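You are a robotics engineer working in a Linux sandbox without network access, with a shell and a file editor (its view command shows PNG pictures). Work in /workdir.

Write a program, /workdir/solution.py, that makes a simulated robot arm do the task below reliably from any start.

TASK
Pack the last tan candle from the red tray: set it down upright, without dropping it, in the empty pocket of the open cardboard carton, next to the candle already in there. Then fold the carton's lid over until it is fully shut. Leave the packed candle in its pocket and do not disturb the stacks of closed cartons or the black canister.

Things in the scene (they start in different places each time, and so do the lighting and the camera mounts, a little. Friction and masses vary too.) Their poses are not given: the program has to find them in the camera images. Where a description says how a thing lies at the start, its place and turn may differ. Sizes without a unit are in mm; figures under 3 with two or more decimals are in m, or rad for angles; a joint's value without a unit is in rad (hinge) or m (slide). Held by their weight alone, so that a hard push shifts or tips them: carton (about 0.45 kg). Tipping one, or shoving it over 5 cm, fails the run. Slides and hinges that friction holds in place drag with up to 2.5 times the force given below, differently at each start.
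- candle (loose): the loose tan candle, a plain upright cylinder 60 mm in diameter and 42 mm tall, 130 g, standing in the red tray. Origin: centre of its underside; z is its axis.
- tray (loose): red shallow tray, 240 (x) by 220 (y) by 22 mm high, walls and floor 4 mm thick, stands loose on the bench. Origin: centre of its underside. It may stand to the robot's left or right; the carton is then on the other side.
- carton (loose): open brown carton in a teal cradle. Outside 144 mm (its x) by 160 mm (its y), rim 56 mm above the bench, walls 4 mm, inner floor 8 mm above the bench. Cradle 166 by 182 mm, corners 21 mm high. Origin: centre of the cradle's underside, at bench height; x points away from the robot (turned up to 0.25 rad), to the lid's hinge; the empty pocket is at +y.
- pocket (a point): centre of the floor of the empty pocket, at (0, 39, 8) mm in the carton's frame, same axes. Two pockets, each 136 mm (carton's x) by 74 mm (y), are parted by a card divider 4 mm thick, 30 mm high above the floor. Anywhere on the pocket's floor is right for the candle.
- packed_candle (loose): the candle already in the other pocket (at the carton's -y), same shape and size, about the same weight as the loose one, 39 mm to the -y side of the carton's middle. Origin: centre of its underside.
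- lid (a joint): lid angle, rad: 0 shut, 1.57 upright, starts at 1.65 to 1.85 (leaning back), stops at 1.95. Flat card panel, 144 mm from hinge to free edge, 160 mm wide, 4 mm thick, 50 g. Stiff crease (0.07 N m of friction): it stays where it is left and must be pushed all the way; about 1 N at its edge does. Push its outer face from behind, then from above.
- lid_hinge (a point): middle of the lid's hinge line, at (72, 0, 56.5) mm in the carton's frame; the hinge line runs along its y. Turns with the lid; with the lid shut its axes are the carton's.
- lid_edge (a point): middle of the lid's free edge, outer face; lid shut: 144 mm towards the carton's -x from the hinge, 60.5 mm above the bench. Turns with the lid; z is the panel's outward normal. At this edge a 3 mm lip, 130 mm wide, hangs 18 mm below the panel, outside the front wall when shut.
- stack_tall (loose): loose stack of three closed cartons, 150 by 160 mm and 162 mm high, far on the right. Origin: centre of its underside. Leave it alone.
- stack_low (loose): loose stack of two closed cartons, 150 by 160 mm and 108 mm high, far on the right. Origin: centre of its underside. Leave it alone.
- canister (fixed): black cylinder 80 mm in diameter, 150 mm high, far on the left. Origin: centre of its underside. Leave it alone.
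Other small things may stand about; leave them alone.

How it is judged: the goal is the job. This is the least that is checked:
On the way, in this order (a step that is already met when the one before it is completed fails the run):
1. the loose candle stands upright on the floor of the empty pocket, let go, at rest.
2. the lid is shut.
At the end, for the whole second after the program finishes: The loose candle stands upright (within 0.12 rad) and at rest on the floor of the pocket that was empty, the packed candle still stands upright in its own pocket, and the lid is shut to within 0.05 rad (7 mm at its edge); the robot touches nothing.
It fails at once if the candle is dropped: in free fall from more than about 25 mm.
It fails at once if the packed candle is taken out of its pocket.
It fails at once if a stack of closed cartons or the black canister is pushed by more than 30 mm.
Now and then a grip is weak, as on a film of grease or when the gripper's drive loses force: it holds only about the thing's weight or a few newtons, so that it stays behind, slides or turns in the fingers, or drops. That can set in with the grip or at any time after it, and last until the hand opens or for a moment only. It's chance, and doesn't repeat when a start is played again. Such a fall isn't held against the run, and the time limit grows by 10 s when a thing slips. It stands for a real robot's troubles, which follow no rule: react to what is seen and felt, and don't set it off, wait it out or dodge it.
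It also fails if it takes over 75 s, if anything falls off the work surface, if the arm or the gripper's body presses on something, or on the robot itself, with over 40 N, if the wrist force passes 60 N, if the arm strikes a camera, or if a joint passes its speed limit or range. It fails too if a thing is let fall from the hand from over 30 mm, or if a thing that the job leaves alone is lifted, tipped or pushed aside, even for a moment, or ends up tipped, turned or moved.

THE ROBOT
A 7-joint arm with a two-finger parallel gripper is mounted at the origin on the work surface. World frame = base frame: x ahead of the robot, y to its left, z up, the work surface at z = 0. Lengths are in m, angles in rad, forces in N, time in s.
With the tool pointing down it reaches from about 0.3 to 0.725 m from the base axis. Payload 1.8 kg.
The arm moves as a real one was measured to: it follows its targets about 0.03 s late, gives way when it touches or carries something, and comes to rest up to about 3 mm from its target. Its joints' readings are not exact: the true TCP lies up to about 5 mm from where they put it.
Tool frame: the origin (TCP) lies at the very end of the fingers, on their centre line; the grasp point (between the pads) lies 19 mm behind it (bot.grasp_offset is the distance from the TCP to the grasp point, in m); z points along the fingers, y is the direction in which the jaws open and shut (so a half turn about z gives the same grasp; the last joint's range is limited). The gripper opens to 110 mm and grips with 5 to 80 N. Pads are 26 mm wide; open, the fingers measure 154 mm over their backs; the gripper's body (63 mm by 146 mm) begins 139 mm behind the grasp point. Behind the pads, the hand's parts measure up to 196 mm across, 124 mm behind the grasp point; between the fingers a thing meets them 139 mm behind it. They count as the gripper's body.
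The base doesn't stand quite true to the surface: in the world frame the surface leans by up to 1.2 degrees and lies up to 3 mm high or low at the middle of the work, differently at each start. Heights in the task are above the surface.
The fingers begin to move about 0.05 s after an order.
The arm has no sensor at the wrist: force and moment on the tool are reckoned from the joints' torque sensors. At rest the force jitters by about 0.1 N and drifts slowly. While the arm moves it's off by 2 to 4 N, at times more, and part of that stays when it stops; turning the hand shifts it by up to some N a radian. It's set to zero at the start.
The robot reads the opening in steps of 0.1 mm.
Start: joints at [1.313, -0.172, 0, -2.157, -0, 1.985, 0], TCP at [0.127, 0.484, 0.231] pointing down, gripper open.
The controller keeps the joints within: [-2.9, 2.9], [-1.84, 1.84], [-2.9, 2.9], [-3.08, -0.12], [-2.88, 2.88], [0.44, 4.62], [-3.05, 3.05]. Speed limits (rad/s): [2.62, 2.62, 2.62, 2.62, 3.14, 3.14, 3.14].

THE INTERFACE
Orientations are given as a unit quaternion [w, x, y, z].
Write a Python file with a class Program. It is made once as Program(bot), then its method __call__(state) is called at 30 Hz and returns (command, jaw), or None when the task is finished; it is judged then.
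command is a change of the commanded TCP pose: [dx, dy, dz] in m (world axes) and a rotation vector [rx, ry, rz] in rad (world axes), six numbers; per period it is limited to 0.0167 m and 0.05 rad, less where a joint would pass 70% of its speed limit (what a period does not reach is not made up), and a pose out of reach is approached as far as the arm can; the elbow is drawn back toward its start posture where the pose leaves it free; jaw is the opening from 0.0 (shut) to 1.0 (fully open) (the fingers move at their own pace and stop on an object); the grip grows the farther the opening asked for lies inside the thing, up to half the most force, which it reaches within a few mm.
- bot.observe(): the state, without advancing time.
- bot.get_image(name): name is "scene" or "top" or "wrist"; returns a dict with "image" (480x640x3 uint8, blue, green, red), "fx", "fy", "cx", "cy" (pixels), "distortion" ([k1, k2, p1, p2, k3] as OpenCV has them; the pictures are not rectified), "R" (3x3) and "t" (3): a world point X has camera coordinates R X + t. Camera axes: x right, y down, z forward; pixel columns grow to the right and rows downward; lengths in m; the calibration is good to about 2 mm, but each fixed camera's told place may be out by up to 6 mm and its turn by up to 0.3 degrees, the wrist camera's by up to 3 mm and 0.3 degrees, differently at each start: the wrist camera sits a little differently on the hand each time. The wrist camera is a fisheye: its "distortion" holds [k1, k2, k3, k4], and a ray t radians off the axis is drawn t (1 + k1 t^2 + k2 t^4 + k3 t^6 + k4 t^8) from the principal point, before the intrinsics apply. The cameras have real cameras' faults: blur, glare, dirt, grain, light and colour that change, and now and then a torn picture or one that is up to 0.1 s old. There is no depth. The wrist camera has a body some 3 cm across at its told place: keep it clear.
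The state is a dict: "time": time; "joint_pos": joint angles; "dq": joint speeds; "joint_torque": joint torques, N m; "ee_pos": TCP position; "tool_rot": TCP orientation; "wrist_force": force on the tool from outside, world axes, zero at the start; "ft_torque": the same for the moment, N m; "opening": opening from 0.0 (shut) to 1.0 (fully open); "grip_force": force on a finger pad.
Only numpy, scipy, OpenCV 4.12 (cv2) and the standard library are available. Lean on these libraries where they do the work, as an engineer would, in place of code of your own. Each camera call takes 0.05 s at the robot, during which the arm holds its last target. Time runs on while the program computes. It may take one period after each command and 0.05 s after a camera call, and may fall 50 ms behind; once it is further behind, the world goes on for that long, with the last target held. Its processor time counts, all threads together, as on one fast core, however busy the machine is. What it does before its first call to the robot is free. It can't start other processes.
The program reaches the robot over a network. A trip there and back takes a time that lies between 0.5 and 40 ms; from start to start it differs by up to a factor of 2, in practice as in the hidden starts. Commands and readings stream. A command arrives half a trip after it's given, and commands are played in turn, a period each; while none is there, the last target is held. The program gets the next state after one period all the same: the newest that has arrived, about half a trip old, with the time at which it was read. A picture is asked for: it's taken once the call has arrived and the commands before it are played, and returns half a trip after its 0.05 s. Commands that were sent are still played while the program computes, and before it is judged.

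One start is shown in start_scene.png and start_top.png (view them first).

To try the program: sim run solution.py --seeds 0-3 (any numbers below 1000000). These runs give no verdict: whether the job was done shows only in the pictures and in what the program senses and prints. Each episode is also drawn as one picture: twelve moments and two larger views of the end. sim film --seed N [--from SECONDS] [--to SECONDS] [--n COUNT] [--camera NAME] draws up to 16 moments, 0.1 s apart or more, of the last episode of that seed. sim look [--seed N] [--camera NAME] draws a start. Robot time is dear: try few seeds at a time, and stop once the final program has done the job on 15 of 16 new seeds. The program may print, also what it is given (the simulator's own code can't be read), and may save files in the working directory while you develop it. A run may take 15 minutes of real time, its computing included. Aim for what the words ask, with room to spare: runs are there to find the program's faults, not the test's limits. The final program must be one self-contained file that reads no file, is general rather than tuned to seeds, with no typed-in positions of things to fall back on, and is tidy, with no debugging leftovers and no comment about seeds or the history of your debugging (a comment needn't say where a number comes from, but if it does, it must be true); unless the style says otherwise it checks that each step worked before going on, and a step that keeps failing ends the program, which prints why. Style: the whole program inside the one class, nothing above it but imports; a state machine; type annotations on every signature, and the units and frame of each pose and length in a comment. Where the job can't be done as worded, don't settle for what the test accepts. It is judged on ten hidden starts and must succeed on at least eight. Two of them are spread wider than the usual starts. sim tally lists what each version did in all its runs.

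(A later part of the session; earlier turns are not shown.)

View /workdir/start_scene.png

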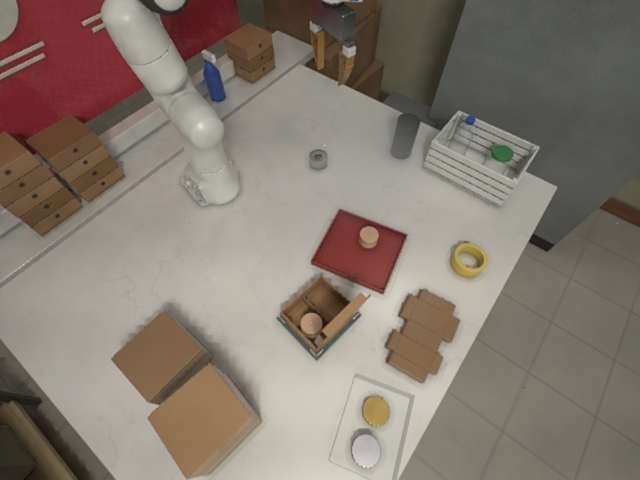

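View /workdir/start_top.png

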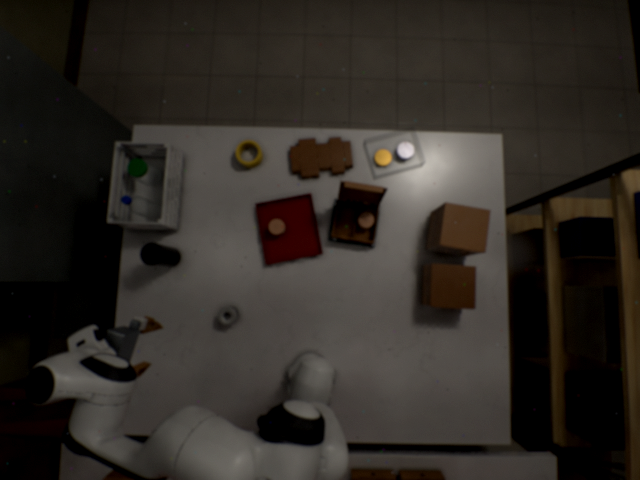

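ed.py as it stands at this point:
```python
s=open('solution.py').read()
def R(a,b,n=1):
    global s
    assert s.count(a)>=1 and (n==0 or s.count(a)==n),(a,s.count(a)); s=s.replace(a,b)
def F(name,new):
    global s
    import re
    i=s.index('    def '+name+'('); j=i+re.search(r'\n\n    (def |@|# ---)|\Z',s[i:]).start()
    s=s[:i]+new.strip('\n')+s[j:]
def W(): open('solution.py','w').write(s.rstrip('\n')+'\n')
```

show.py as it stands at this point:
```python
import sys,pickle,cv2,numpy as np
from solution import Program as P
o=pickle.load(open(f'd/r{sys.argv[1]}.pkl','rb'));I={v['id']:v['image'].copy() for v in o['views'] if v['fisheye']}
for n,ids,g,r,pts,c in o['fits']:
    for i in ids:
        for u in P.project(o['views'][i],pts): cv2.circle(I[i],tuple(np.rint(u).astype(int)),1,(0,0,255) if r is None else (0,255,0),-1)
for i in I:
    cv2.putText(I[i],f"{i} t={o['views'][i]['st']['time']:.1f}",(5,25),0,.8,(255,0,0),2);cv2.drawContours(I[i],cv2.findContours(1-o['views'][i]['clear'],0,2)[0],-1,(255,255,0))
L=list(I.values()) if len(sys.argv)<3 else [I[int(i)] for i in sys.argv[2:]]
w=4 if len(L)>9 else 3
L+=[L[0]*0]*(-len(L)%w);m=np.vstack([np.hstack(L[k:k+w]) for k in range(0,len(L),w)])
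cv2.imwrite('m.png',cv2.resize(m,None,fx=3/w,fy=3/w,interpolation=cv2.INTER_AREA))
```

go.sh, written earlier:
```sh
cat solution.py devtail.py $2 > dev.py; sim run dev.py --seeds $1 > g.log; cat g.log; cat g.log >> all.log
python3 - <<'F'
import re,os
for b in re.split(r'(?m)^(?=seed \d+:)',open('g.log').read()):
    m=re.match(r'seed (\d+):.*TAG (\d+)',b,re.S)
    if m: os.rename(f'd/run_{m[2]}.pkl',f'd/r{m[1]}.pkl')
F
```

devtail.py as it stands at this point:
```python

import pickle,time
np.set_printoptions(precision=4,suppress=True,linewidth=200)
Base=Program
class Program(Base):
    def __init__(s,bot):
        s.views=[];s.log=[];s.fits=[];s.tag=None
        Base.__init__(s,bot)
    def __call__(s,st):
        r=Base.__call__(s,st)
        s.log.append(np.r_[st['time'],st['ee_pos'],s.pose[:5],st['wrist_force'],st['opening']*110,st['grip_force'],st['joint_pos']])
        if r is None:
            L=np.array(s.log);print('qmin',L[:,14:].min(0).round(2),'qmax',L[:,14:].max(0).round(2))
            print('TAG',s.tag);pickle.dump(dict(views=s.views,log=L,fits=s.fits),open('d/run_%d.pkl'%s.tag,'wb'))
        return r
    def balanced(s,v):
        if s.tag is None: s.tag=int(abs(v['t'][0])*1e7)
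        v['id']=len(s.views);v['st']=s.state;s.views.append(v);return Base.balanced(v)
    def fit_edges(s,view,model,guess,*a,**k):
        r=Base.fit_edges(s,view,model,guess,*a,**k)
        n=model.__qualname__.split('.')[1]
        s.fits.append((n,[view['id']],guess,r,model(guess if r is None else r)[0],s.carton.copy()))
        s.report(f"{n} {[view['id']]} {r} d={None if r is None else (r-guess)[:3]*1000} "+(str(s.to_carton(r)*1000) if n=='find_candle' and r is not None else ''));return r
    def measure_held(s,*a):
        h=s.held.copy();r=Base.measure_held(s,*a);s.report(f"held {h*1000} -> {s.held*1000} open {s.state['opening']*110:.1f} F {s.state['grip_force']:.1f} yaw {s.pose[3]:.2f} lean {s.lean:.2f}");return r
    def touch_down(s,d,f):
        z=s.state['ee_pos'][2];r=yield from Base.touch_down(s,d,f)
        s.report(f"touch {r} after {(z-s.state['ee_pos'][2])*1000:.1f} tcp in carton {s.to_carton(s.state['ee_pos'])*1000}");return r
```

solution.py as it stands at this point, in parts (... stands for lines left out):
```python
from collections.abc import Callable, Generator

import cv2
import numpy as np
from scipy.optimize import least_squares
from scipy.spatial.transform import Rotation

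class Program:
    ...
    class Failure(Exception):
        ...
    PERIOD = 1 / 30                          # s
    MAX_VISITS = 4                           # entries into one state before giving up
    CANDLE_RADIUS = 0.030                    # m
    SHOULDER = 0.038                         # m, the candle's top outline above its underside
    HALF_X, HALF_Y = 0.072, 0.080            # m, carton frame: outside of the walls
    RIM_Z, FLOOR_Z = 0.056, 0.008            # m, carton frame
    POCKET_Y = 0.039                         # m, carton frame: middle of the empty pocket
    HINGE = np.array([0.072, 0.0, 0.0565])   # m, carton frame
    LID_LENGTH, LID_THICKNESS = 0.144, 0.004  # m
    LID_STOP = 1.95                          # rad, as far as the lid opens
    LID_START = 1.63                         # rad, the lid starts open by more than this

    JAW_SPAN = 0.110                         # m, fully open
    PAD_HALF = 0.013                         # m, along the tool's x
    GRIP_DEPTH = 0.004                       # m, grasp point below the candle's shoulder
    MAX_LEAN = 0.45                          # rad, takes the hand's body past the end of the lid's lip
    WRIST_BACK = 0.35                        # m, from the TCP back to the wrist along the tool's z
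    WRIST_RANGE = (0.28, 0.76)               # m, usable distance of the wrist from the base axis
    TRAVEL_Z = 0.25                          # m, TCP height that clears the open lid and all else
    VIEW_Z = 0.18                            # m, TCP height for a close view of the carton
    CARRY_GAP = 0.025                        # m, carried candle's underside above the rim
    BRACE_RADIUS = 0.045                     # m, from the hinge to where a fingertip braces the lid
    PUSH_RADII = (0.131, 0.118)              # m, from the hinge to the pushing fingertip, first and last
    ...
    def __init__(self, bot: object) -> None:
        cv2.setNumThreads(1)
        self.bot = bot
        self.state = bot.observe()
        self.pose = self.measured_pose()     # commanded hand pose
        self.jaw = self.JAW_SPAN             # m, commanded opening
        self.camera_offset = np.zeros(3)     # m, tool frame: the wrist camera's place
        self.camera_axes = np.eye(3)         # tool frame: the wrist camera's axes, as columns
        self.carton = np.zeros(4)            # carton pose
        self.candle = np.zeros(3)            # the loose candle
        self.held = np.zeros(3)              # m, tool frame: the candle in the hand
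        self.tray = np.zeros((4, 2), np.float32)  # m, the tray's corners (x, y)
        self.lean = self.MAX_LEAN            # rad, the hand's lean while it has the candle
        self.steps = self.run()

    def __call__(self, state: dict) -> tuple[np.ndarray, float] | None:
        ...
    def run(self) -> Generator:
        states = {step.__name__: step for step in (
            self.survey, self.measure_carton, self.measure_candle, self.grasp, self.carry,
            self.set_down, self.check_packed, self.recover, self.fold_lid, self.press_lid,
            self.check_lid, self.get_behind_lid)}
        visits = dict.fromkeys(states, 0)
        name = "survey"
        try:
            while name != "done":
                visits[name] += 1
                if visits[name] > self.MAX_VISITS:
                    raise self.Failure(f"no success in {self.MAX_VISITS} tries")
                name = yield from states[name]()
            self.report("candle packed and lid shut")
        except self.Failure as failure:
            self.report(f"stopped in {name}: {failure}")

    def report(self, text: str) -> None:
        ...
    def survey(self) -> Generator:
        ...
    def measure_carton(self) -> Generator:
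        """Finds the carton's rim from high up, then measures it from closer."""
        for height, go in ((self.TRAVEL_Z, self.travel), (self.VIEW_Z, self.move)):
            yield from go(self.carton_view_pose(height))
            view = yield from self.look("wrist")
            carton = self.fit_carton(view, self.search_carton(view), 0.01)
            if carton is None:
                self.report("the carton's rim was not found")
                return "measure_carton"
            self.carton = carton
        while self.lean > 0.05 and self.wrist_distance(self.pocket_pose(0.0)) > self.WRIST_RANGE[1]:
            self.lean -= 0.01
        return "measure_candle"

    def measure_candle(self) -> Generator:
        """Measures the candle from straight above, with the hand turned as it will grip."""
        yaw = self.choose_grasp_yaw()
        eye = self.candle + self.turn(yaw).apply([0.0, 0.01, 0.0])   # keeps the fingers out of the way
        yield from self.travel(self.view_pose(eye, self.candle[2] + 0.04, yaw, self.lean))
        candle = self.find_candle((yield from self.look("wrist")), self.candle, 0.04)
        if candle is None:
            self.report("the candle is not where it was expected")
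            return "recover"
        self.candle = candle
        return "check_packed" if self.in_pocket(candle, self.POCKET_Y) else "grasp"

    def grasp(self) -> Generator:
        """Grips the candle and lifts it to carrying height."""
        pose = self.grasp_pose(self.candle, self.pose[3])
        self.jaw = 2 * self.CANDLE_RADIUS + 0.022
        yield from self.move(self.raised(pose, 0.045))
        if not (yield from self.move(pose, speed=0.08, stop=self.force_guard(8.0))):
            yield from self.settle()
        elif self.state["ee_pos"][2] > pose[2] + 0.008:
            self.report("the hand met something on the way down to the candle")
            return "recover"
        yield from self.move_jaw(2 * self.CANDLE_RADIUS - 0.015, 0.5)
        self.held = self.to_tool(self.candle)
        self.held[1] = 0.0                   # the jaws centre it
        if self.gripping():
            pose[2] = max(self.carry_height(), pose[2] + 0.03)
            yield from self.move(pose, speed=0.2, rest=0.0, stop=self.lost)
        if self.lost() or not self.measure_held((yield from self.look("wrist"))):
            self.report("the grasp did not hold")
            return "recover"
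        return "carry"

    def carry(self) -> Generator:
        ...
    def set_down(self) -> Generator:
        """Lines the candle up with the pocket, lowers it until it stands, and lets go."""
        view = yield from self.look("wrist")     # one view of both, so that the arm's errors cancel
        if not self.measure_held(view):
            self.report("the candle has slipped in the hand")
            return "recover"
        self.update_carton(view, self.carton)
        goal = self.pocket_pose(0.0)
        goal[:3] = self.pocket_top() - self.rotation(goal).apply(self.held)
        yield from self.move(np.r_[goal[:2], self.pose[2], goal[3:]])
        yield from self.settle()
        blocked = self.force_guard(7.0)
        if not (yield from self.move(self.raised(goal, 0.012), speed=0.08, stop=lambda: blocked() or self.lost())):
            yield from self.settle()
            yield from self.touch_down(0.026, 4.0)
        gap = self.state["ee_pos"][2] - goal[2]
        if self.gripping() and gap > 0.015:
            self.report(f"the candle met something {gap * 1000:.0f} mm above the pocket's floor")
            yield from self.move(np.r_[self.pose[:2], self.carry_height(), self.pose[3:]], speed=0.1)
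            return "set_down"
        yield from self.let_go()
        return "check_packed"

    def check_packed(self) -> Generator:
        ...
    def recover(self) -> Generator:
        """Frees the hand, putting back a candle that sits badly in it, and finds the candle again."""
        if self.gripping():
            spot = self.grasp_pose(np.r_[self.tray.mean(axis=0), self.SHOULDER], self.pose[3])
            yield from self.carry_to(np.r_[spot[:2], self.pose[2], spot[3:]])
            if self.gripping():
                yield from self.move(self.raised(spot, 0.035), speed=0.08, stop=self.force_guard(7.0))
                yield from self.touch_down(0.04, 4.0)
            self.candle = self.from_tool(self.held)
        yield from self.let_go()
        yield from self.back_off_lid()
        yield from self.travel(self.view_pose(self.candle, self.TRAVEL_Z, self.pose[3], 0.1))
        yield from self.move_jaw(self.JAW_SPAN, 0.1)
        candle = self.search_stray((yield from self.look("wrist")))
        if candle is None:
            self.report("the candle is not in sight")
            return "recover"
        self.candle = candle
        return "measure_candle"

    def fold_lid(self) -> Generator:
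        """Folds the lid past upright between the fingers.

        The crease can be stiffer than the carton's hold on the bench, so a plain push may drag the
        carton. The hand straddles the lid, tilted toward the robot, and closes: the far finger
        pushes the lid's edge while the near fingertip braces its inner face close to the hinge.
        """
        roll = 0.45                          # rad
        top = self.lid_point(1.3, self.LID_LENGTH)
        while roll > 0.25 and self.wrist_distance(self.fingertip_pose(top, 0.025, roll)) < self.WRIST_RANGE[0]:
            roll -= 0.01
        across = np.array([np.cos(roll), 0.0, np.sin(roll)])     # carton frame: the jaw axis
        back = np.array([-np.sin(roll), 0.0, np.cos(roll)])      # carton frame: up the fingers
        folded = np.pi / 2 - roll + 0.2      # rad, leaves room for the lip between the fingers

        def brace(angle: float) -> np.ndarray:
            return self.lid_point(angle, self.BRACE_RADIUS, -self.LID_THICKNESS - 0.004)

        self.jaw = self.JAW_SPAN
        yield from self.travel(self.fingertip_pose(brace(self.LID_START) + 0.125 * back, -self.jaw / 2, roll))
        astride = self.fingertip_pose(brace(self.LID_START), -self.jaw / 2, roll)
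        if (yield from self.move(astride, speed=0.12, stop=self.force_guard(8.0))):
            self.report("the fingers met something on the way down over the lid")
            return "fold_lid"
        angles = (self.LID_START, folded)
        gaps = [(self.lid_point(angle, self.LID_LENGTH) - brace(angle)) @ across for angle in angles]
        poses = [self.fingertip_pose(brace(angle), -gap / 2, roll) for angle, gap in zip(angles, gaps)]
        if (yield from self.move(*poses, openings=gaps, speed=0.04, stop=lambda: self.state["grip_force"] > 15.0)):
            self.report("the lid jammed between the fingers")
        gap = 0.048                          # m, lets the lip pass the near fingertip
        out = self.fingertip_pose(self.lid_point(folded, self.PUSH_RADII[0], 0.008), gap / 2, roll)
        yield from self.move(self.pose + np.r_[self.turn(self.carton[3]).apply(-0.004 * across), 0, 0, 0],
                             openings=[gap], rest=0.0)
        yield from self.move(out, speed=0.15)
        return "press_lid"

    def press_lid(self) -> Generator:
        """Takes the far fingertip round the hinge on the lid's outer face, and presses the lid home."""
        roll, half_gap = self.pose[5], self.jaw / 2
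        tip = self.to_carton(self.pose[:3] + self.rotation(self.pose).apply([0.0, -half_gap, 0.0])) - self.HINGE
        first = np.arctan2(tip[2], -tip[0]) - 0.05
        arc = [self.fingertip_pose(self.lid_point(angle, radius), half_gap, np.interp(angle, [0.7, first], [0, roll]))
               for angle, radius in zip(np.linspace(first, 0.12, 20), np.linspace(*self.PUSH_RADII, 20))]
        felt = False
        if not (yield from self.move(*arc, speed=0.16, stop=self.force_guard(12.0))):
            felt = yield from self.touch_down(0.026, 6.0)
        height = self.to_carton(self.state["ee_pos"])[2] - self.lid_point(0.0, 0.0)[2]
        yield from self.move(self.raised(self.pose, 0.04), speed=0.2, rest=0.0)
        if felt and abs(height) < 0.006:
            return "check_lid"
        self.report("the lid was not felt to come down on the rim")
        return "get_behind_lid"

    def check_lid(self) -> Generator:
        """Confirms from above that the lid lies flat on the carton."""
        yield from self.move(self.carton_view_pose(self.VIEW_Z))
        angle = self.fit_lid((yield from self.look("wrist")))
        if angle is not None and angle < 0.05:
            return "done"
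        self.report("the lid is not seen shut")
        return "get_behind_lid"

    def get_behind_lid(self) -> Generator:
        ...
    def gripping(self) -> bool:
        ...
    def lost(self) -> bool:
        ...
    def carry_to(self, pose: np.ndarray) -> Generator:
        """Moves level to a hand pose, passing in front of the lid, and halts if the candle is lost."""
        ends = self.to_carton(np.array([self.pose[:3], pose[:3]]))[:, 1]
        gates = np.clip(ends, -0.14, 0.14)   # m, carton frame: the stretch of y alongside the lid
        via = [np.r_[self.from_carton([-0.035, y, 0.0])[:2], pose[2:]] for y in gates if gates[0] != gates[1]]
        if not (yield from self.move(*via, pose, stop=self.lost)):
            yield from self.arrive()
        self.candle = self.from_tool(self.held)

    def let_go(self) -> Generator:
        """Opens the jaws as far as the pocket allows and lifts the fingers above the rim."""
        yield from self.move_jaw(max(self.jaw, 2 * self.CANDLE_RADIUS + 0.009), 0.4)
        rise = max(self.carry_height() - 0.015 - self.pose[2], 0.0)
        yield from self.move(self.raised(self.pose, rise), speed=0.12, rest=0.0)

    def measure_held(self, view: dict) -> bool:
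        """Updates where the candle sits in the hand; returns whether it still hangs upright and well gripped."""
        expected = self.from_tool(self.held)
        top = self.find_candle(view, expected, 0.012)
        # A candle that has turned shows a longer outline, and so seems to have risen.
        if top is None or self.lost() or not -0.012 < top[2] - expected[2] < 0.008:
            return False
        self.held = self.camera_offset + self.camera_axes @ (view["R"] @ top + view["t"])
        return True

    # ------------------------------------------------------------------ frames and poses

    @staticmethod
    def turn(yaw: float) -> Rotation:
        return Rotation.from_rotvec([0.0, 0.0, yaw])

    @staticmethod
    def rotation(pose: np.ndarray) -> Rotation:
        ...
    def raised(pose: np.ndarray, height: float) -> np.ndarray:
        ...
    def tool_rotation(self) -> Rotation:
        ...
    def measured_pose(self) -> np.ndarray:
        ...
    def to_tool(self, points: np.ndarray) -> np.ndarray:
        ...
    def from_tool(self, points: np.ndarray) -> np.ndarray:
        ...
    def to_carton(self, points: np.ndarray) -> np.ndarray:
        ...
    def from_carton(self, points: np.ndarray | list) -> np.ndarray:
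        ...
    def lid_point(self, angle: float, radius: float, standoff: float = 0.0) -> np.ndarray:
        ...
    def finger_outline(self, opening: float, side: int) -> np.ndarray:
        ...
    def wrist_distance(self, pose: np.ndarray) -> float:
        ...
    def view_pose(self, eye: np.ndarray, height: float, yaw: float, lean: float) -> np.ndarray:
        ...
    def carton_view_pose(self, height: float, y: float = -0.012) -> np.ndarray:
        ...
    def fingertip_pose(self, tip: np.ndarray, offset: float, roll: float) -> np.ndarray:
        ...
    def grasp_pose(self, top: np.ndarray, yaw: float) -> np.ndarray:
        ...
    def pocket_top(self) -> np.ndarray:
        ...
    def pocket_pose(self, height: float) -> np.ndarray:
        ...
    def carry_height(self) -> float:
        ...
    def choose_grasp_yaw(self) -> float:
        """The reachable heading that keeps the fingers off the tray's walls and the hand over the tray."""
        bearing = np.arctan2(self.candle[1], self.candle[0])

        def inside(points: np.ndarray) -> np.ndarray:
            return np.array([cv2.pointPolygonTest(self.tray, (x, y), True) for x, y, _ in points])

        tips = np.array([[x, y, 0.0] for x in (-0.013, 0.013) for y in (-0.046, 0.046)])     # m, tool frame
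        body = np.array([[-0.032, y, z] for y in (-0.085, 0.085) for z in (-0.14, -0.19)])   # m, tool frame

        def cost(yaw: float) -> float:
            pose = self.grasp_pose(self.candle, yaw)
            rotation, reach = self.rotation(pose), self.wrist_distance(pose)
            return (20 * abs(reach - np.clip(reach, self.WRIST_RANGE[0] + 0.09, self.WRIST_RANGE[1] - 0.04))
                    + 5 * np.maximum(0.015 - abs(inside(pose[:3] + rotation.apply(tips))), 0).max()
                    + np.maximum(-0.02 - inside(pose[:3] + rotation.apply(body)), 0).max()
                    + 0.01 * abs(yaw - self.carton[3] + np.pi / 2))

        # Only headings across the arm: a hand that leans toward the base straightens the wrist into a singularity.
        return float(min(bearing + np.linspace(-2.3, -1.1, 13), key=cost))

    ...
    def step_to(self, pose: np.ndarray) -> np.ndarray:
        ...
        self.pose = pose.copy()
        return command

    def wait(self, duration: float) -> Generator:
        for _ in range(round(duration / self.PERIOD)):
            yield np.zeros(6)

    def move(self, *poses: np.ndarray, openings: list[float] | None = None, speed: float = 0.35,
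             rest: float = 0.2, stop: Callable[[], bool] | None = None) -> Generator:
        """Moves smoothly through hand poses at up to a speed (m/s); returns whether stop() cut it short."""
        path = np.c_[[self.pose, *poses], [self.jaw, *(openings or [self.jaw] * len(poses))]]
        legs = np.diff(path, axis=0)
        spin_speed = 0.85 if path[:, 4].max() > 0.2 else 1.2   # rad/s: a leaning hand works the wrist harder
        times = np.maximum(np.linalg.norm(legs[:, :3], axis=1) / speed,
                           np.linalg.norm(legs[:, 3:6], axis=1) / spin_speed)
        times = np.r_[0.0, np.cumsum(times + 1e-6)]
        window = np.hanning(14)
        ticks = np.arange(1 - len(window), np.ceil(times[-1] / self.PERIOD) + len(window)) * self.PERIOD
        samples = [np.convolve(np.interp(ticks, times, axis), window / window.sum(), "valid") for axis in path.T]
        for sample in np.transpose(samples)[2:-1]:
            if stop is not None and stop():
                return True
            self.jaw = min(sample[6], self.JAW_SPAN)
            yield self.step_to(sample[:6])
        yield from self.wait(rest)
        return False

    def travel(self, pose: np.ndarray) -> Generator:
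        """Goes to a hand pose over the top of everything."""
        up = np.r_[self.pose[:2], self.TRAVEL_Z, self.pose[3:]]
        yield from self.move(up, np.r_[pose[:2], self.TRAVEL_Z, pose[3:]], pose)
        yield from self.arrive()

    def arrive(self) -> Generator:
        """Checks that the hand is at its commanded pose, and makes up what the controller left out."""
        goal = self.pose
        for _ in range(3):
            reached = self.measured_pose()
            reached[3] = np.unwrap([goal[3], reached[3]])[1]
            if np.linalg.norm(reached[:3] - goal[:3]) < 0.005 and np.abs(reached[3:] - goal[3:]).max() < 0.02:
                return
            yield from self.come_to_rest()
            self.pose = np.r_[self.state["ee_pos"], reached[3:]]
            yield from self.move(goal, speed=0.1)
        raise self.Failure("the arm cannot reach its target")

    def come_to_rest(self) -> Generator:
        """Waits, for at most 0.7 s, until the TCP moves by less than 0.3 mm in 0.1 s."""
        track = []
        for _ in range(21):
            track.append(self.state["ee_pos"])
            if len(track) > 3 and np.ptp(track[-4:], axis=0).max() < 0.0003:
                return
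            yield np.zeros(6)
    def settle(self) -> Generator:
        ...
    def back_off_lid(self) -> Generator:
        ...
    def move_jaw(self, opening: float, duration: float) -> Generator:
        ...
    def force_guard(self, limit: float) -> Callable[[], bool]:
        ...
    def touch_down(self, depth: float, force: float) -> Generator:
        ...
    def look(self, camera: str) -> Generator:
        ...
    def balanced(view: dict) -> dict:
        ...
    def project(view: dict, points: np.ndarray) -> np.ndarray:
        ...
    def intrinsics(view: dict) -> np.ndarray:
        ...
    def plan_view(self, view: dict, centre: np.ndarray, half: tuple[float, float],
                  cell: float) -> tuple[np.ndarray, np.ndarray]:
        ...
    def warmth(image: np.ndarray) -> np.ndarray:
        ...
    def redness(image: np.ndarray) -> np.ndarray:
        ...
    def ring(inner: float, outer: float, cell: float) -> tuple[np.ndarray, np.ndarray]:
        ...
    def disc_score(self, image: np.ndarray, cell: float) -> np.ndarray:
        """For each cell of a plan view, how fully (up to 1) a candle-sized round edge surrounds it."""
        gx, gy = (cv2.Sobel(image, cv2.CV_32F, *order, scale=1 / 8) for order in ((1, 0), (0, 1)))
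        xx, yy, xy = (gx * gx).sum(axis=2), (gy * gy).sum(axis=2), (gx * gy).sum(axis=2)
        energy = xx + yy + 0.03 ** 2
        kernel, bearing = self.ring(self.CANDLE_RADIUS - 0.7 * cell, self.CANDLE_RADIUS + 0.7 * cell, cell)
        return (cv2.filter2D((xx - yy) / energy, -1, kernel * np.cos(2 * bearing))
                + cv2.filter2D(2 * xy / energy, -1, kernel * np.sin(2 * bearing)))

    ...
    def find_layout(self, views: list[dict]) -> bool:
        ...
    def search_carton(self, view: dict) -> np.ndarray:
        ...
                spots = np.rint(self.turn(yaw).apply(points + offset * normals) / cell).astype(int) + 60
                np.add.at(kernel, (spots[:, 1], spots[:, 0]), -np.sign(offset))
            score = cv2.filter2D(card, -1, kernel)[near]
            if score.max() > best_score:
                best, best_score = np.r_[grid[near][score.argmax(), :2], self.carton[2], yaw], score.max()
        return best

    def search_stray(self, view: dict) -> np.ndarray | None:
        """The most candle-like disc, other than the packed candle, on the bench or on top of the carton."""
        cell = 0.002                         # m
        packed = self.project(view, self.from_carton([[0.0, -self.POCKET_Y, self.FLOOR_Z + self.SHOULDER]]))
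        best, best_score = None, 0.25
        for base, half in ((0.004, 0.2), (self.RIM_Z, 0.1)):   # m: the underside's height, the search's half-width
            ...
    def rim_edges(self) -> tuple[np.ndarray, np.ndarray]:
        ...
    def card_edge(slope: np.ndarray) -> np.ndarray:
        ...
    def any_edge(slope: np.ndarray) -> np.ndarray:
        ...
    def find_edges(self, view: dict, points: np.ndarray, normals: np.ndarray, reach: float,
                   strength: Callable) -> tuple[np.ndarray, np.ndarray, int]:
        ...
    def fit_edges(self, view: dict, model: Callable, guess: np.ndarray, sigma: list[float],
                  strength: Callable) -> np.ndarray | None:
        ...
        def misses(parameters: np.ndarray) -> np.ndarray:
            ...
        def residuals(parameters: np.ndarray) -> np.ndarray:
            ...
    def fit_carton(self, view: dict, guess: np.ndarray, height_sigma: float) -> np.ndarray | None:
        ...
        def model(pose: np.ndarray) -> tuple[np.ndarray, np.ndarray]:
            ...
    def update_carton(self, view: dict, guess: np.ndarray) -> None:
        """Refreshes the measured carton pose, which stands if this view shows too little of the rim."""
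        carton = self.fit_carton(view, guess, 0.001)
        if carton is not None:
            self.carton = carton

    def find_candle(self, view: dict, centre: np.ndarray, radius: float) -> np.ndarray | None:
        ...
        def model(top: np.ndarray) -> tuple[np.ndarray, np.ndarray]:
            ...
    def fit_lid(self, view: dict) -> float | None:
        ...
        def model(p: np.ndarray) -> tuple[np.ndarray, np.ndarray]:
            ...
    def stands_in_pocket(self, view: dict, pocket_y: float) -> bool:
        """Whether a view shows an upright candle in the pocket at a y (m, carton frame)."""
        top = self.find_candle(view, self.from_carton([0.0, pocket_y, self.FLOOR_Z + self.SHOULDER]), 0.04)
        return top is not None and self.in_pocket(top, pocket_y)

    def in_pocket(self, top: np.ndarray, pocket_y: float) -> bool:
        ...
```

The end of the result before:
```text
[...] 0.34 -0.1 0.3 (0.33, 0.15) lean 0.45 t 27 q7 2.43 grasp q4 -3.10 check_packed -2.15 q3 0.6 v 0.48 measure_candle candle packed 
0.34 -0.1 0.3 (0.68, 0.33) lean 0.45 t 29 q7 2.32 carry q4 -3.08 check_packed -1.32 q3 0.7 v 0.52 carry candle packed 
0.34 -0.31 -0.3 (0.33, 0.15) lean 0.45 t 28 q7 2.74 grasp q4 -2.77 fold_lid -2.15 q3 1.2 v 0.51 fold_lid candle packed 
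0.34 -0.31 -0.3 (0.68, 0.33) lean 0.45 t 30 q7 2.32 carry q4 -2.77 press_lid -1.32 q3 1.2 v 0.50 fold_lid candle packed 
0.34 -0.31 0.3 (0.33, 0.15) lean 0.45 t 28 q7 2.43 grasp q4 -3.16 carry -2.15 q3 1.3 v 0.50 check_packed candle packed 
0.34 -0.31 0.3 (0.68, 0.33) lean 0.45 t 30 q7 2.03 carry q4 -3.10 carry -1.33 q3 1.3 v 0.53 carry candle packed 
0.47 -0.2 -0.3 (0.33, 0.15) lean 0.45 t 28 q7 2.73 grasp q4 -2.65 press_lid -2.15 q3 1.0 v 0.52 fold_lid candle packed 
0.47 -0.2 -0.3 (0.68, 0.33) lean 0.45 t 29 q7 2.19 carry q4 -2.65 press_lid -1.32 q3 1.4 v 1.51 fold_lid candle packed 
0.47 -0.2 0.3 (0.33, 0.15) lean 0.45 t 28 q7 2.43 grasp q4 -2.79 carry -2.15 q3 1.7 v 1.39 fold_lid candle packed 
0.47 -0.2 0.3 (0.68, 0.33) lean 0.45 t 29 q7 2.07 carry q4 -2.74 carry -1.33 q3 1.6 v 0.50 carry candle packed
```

```bash
cd /workdir; python3 - <<'E'
from ed import *
F("move",'''
    def move(self, *poses: np.ndarray, openings: list[float] | None = None, speed: float = 0.35,
             rest: bool = True, stop: Callable[[], bool] = lambda: False) -> Generator:
        """Moves through hand poses at up to a speed (m/s); returns whether stop() cut it short.

        With rest, it then checks that the hand arrived, and makes up what the controller left out.
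        """
        if (yield from self.follow(poses, openings or [self.jaw] * len(poses), speed, stop)):
            return True
        for _ in range(3):
            if not rest or (yield from self.arrived()):
                return False
            if (yield from self.follow(poses[-1:], [self.jaw], min(speed, 0.1), stop)):
                return True
        raise self.Failure("the arm cannot reach its target")

    def follow(self, poses: tuple[np.ndarray, ...], openings: list[float], speed: float,
               stop: Callable[[], bool]) -> Generator:
        """Plays a smoothed path through hand poses and openings; returns whether stop() cut it short."""
        path = np.c_[[self.pose, *poses], [self.jaw, *openings]]
        legs = np.diff(path, axis=0)
        spin_speed = 0.85 if path[:, 4:6].any() else 1.2   # rad/s: a tilted hand works the wrist harder
        times = np.maximum(np.linalg.norm(legs[:, :3], axis=1) / speed,
                           np.linalg.norm(legs[:, 3:6], axis=1) / spin_speed)
        times = np.r_[0.0, np.cumsum(times + 1e-6)]
        window = np.hanning(14)[1:-1]
        ticks = np.arange(1 - len(window), np.ceil(times[-1] / self.PERIOD) + len(window)) * self.PERIOD
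        tracks = [np.convolve(np.interp(ticks, times, axis), window / window.sum(), "valid") for axis in path.T]
        indices = np.arange(len(tracks[0]))
        progress, rate = 0.0, 1.0
        while progress < indices[-1]:
            if stop():
                return True
            # Slows down before a joint gets so fast that the controller shortens the commands.
            fast = np.abs(self.state["dq"] / self.JOINT_SPEEDS).max() > 0.5
            rate = max(0.75 * rate, 0.2) if fast else min(rate + 0.05, 1.0)
            progress += rate
            sample = np.array([np.interp(progress, indices, track) for track in tracks])
            self.jaw = min(sample[6], self.JAW_SPAN)
            yield self.step_to(sample[:6])
        return False
''')
R("0.85 if path[:, 4:6].any()","0.85 if np.abs(path[:, 4:6]).max() > 0.2")
R("# rad/s: a tilted hand works the wrist harder","# rad/s, less for a tilted hand")
F("arrive",'''
    def arrived(self) -> Generator:
        """Returns whether the hand comes to its commanded pose; if not, that is reset to where the hand is."""
        for pause in (self.wait(0.2), self.come_to_rest()):
            yield from pause
            miss = self.measured_pose() - self.pose
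            miss[3] = (miss[3] + np.pi) % (2 * np.pi) - np.pi
            if np.linalg.norm(miss[:3]) < 0.0045 and np.abs(miss[3:]).max() < 0.02:
                return True
        self.pose = self.pose + miss
        return False
''')
R("""pose)
        yield from self.arrive()
""","pose)\n")
R('''        if not (yield from self.move(*via, pose, stop=self.lost)):
            yield from self.arrive()
''','''        yield from self.move(*via, pose, speed=0.3, stop=self.lost)
''')
R("rest=0.0","rest=False",0)
R("    JAW_SPAN =","    JOINT_SPEEDS = np.array([2.62] * 4 + [3.14] * 3)   # rad/s, limits\n    JAW_SPAN =")
F("fingertip_pose",'''
    def fingertip_pose(self, tip: np.ndarray, offset: float, tilt: float) -> np.ndarray:
        """The hand pose, jaws along the carton's x, that puts a fingertip at a point (m, carton frame).

        offset (m) is that fingertip's distance from the TCP, positive away from the robot; tilt (rad) is
        toward the robot. Of the two equivalent headings it takes one that suits the last joint's range.
        """
        tcp = tip - offset * np.array([np.cos(tilt), 0.0, np.sin(tilt)])
        side = 1 if np.arctan2(self.carton[1], self.carton[0]) - self.carton[3] > 0.65 else -1
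        return np.r_[self.from_carton(tcp), self.carton[3] + side * np.pi / 2, 0.0, -side * tilt]
''')
R('''        roll, half_gap = self.pose[5], self.jaw / 2
        tip = self.to_carton(self.pose[:3] + self.rotation(self.pose).apply([0.0, -half_gap, 0.0])) - self.HINGE
''','''        roll, half_gap = abs(self.pose[5]), self.jaw / 2
        tip = self.to_carton(self.pose[:3]) + half_gap * np.array([np.cos(roll), 0.0, np.sin(roll)]) - self.HINGE
''')
import ed
i=ed.s.index('    def fold_lid');j=ed.s.index('    def check_lid')
ed.s=ed.s[:i]+ed.s[i:j].replace('roll','tilt')+ed.s[j:]
W()
E
cat > f_drop.py <<'E'

Dev=Program
class Program(Dev):
    "test only: loosen the grip once when the hand passes a given carton-frame |y|"
    fired=0
    def __call__(s,st):
        r=Dev.__call__(s,st)
        if r is None: return r
        if s.steps.gi_frame.f_locals['name']=='carry' and not s.fired and abs(s.to_carton(st['ee_pos'])[1])<AT: s.fired=st['time'];print('LOOSEN')
        if s.fired and st['time']<s.fired+.25: return r[0],.57
        return r
E
(echo AT=0.25; cat f_drop.py) > f.py; bash go.sh 5 f.py | cut -c1-170
```

```text
seed 5: ran (36.1 s, 0.53 s of it while the program computed)
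  peaks (forces smoothed over 0.04 s; joint_speed as a share of its limit): {'wrist_N': 5.67, 'joint_speed': 0.49}
  printed:
    [  4.1 s] fit_carton [2] [ 0.3704  0.2474  0.0038 -0.1091] d=[ 1.4281 -0.6439  3.7717] 
    [  5.4 s] fit_carton [3] [ 0.3701  0.2474  0.0029 -0.1088] d=[-0.346   0.0527 -0.8393] 
    [  8.5 s] find_candle [4] [ 0.4746 -0.1116  0.0376] d=[ 0.1225 -0.601  -8.366 ] [ 142.9208 -345.5291   34.7016]
    [ 12.5 s] find_candle [5] [ 0.4739 -0.1117  0.1228] d=[-0.7268  0.3967  1.4377] [ 142.2167 -345.7053  119.8354]
    [ 12.5 s] held [  1.594    0.     -22.4514] -> [  2.0035   0.7823 -23.8554] open 57.0 F 40.0 yaw -1.74 lean 0.45
    LOOSEN
    [ 13.7 s] the candle slipped out on the way
    [ 19.0 s] find_candle [7] [0.3883 0.2064 0.0466] d=[-0.3253  0.201   1.634 ] [ 22.609  -38.7916  43.634 ]
    [ 23.0 s] find_candle [8] [0.3885 0.2069 0.1224] d=[ 0.9975 -0.8659  1.9903] [ 22.6655 -38.2864 119.4486]
    [ 23.0 s] held [  1.5888   0.     -22.4975] -> [  1.9661   0.5716 -24.5315] open 57.0 F 40.0 yaw -1.71 lean 0.45
    [ 24.7 s] find_candle [9] [0.3697 0.2883 0.1233] d=[1.5374 0.2291 1.0151] [ -4.8078  40.5612 120.3907]
    [ 24.7 s] held [  1.9661   0.5716 -24.5315] -> [  2.3326   0.4174 -25.4903] open 57.0 F 40.0 yaw -1.68 lean 0.45
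    [ 24.7 s] fit_carton [9] [ 0.3679  0.2484  0.0012 -0.1143] d=[-2.17    1.016  -1.7782] 
    [ 28.1 s] touch True after 9.0 tcp in carton [-3.461  30.1044 25.7044]
    [ 31.6 s] fit_carton [10] [ 0.3803  0.2483  0.0017 -0.0492] d=[ 0.3428 -0.0848  0.5796] 
    [ 31.6 s] find_candle [10] [0.3659 0.2895 0.0495] d=[ 0.2608 -0.7494  1.7338] [-16.3302  40.4499  47.7338]
    [ 31.6 s] find_candle [10] None d=None 
    [ 31.6 s] the packed candle is not seen standing in its pocket
    [ 32.6 s] fit_carton [11] [ 0.3805  0.248   0.0022 -0.0496] d=[ 0.2351 -0.3007  0.4179] 
    [ 32.6 s] find_candle [11] [0.366  0.2894 0.0494] d=[ 0.0609 -0.6286  1.2716] [-16.5364  40.5543  47.2716]
    [ 32.6 s] find_candle [11] None d=None 
    [ 32.6 s] the packed candle is not seen standing in its pocket
    [ 33.7 s] fit_carton [12] [ 0.3806  0.248   0.0026 -0.0482] d=[ 0.1037 -0.0109  0.4036] 
    [ 33.7 s] find_candle [12] [0.366  0.2895 0.0488] d=[-0.0111 -0.4529  0.2823] [-16.6147  40.7489  46.2823]
    [ 33.7 s] find_candle [12] None d=None 
    [ 33.7 s] the packed candle is not seen standing in its pocket
    [ 34.7 s] fit_carton [13] [ 0.3805  0.248   0.0022 -0.0492] d=[-0.0755 -0.0275 -0.356 ] 
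    [ 34.7 s] find_candle [13] [0.366  0.2896 0.0485] d=[ 0.0673 -0.3713  0.2554] [-16.542   40.8178  46.2554]
    [ 34.7 s] find_candle [13] None d=None 
    [ 34.7 s] the packed candle is not seen standing in its pocket
    [ 34.7 s] stopped in check_packed: no success in 4 tries
    qmin [ 0.09 -0.57 -0.26 -2.57 -0.63  1.65 -0.  ] qmax [ 1.31  0.33  0.25 -2.04 -0.    2.38  2.7 ]
    TAG 358041
seed 5 drawn, picture: /workdir/pics/film_31_5.png
1 run
```

```bash
cd /workdir; cp d/r5.pkl d/drop5.pkl; python3 show.py 5 6 7 10
```

View /workdir/m.png

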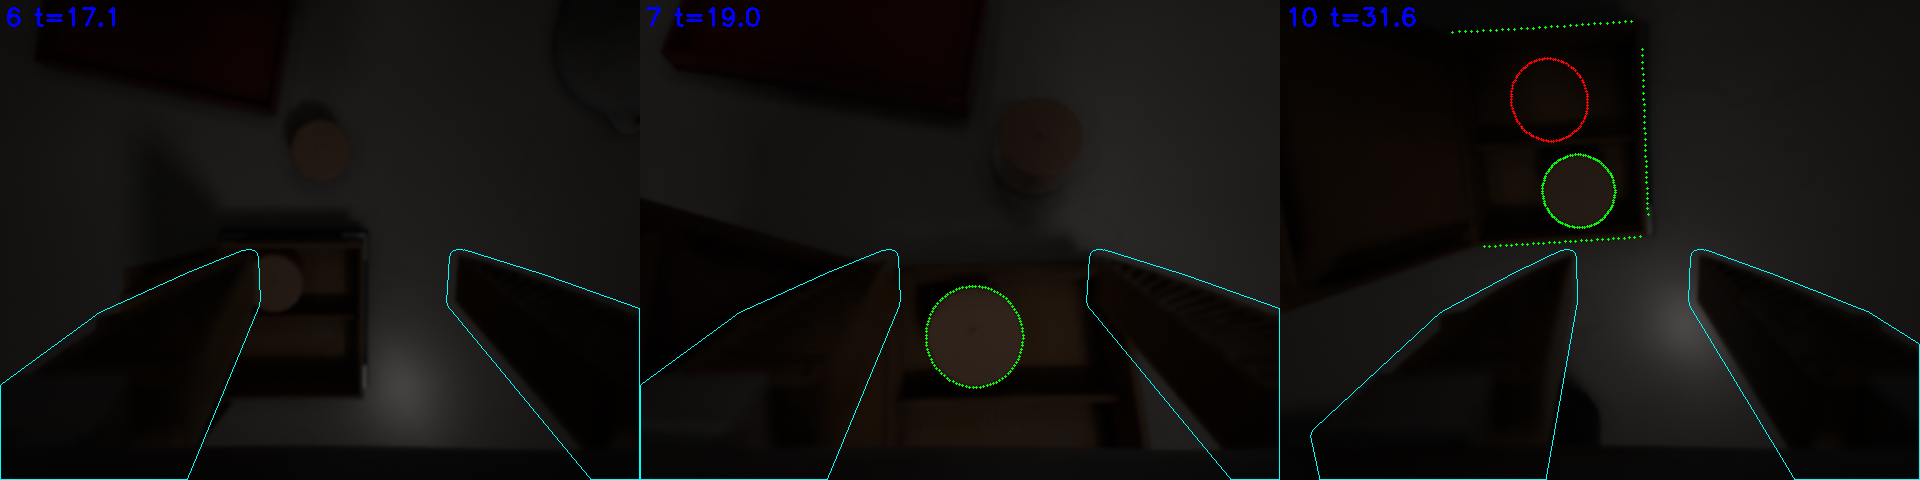

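```bash
cd /workdir; python3 - <<'E'
from ed import *
R("        visits = dict.fromkeys(states, 0)\n","")
R("visits[name]","self.visits[name]",2)
R("from collections.abc","from collections import Counter\nfrom collections.abc")
R("        self.steps = self.run()","        self.put_back = False                # whether the candle has been put back for a better grip\n        self.visits = Counter()              # entries into each state\n        self.steps = self.run()")
R('''        candle = self.find_candle((yield from self.look("wrist")), self.candle, 0.04)
        if candle is None:
            self.report("the candle is not where it was expected")
            return "recover"
        self.candle = candle
''','''        view = yield from self.look("wrist")
        guess, score = self.search_candle(view, self.candle, 0.03)
        candle = self.fit_candle(view, guess)
        if candle is None or abs(candle[2] - guess[2]) > 0.016:
            candle = guess                   # it stands askew, so its outline is no true circle
        if score < 0.3 or self.in_packed_pocket(candle):
            self.report("the candle is not where it was expected")
            return "recover"
        self.candle = candle
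''')
F("measure_held",'''
    def measure_held(self, view: dict) -> bool:
        """Updates where the candle sits in the hand; returns whether it can be packed as it hangs."""
        if self.lost():
            return False
        expected = self.from_tool(self.held)
        top = self.fit_candle(view, self.search_candle(view, expected, 0.012)[0])
        # A candle that has turned shows a longer outline, and so seems to have risen.
        if top is None or not -0.012 < top[2] - expected[2] < 0.008:
            return self.put_back             # after one fresh grip, the force and the last look decide
        self.held = self.camera_offset + self.camera_axes @ (view["R"] @ top + view["t"])
        return True
''')
F("find_candle",'''
    def fit_candle(self, view: dict, guess: np.ndarray) -> np.ndarray | None:
        """The top of an upright candle; its apparent size gives the height."""
        bearings = np.linspace(0, 2 * np.pi, 90, endpoint=False)
        normals = np.c_[np.cos(bearings), np.sin(bearings), np.zeros_like(bearings)]

        def model(top: np.ndarray) -> tuple[np.ndarray, np.ndarray]:
            return top + self.CANDLE_RADIUS * normals, normals

        return self.fit_edges(view, model, guess, [0.01, 0.01, 0.02], self.any_edge)
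''')
R('''        top = self.find_candle(view, self.from_carton([0.0, pocket_y, self.FLOOR_Z + self.SHOULDER]), 0.04)
''','''        middle = self.from_carton([0.0, pocket_y, self.FLOOR_Z + self.SHOULDER])
        top = self.fit_candle(view, self.search_candle(view, middle, 0.04)[0])
''')
F("search_stray",'''
    def search_candle(self, view: dict, centre: np.ndarray, radius: float) -> tuple[np.ndarray, float]:
        """The most candle-like disc within a radius of a point and at its height, and its score."""
        cell = 0.0015                        # m
        image, grid = self.plan_view(view, centre, (radius + 0.04, radius + 0.04), cell)
        near = np.linalg.norm(grid - centre, axis=-1) <= radius
        score = self.disc_score(image, cell)[near]
        return grid[near][score.argmax()], float(score.max())

    def search_stray(self, view: dict) -> np.ndarray | None:
        """The most candle-like disc, other than the packed candle, low down or on top of the carton."""
        cell = 0.002                         # m
        low = np.r_[self.candle[:2], self.carton[2] + self.SHOULDER + 0.004]
        high = self.from_carton([0.0, 0.0, self.RIM_Z + self.SHOULDER - 0.003])
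        packed = self.project(view, self.from_carton(self.packed))
        best, best_score = None, 0.3
        for centre, half in ((low, 0.24), (high, 0.12)):   # m
            image, grid = self.plan_view(view, centre, (half, half), cell)
            colour = cv2.blur(image, (15, 15))
            tan = (self.warmth(colour) > 0.05) & (np.abs(self.redness(colour) - 0.04) < 0.08)
            pixels = self.project(view, grid).astype(np.float32)
            in_sight = cv2.remap(view["clear"], pixels, None, cv2.INTER_NEAREST)
            apart = np.linalg.norm(pixels - packed, axis=-1) > 12   # pixels
            score = self.disc_score(image, cell) * tan * in_sight * apart * ~self.in_packed_pocket(grid)
            if score.max() > best_score:
                best, best_score = grid.reshape(-1, 3)[score.argmax()], score.max()
        return best
''')
import ed
ed.s+='''
    def in_packed_pocket(self, tops: np.ndarray) -> np.ndarray:
        """Whether candle tops lie down in the packed candle's pocket, where nothing may be gripped."""
        x, y, z = self.to_carton(tops.reshape(-1, 3)).T
        inside = (np.abs(x) < self.HALF_X) & (-self.HALF_Y < y) & (y < 0) & (z < self.RIM_Z + 0.015)
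        return inside.reshape(tops.shape[:-1])
'''
R("        self.held = np.zeros(3) ","        self.packed = np.zeros(3)            # m, carton frame: the packed candle\n        self.held = np.zeros(3) ")
R('''            self.carton = carton
        while''','''            self.carton = carton
        middle = self.from_carton([0.0, -self.POCKET_Y, self.FLOOR_Z + self.SHOULDER])
        self.packed = self.to_carton(self.search_candle(view, middle, 0.04)[0])
        while''')
R('''        if candle is None or abs(candle[2] - guess[2]) > 0.016:
''','''        if candle is None or candle[2] > guess[2] + 0.016:
''')
R('''        if self.gripping():
            spot =''','''        if self.gripping():
            self.put_back = True
            spot =''')
R('''        yield from self.travel(self.view_pose(self.candle, self.TRAVEL_Z, self.pose[3], 0.1))
        yield from self.move_jaw(self.JAW_SPAN, 0.1)
''','''        yield from self.travel(self.view_pose(self.candle, self.TRAVEL_Z + 0.05, self.pose[3], 0.0))
        yield from self.move_jaw(self.JAW_SPAN, 0.1)
''')
R('''            self.report("the candle is not in sight")
''','''            self.report("the candle is not in sight")
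            share = (0.5, 1.0, 0.0)[(self.visits["recover"] - 1) % 3]   # of the way from the tray to the carton
            self.candle[:2] = (1 - share) * self.tray.mean(axis=0) + share * self.carton[:2]
''')
R("energy = xx + yy + 0.03 ** 2","energy = xx + yy + (10 * cell) ** 2")
R("keeps the fingers off the tray's walls and the hand over the tray.","keeps the fingers off the tray's walls, the hand over it and off the lid.")
R('''            return (20 * abs(''','''            x, y, _ = self.to_carton(pose[:3] + rotation.apply(body)).T
            into_lid = np.minimum(x - self.HALF_X + 0.02, self.HALF_Y + 0.02 - np.abs(y))
            return (20 * abs(''')
R('''                    + 0.01 * abs(yaw''','''                    + 5 * max(into_lid.max(), 0)
                    + 0.01 * abs(yaw''')
W()
E
sed -i "s/n=='find_candle'/n=='fit_candle'/" devtail.py; sed -i 's/s.fired+.25/s.fired+.17/' f_drop.py
f(){ (echo AT=$2; cat f_drop.py) > f.py; bash go.sh $1 f.py | grep -v -e held\ -e TAG -e qmin | cut -c1-150; cp d/r$1.pkl d/drop$1.pkl; }; f 10 0.40; f 12 0.14; f 11 0.06
```

```text
grep: TAG: No such file or directory
grep: TAG: No such file or directory
grep: TAG: No such file or directory
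```

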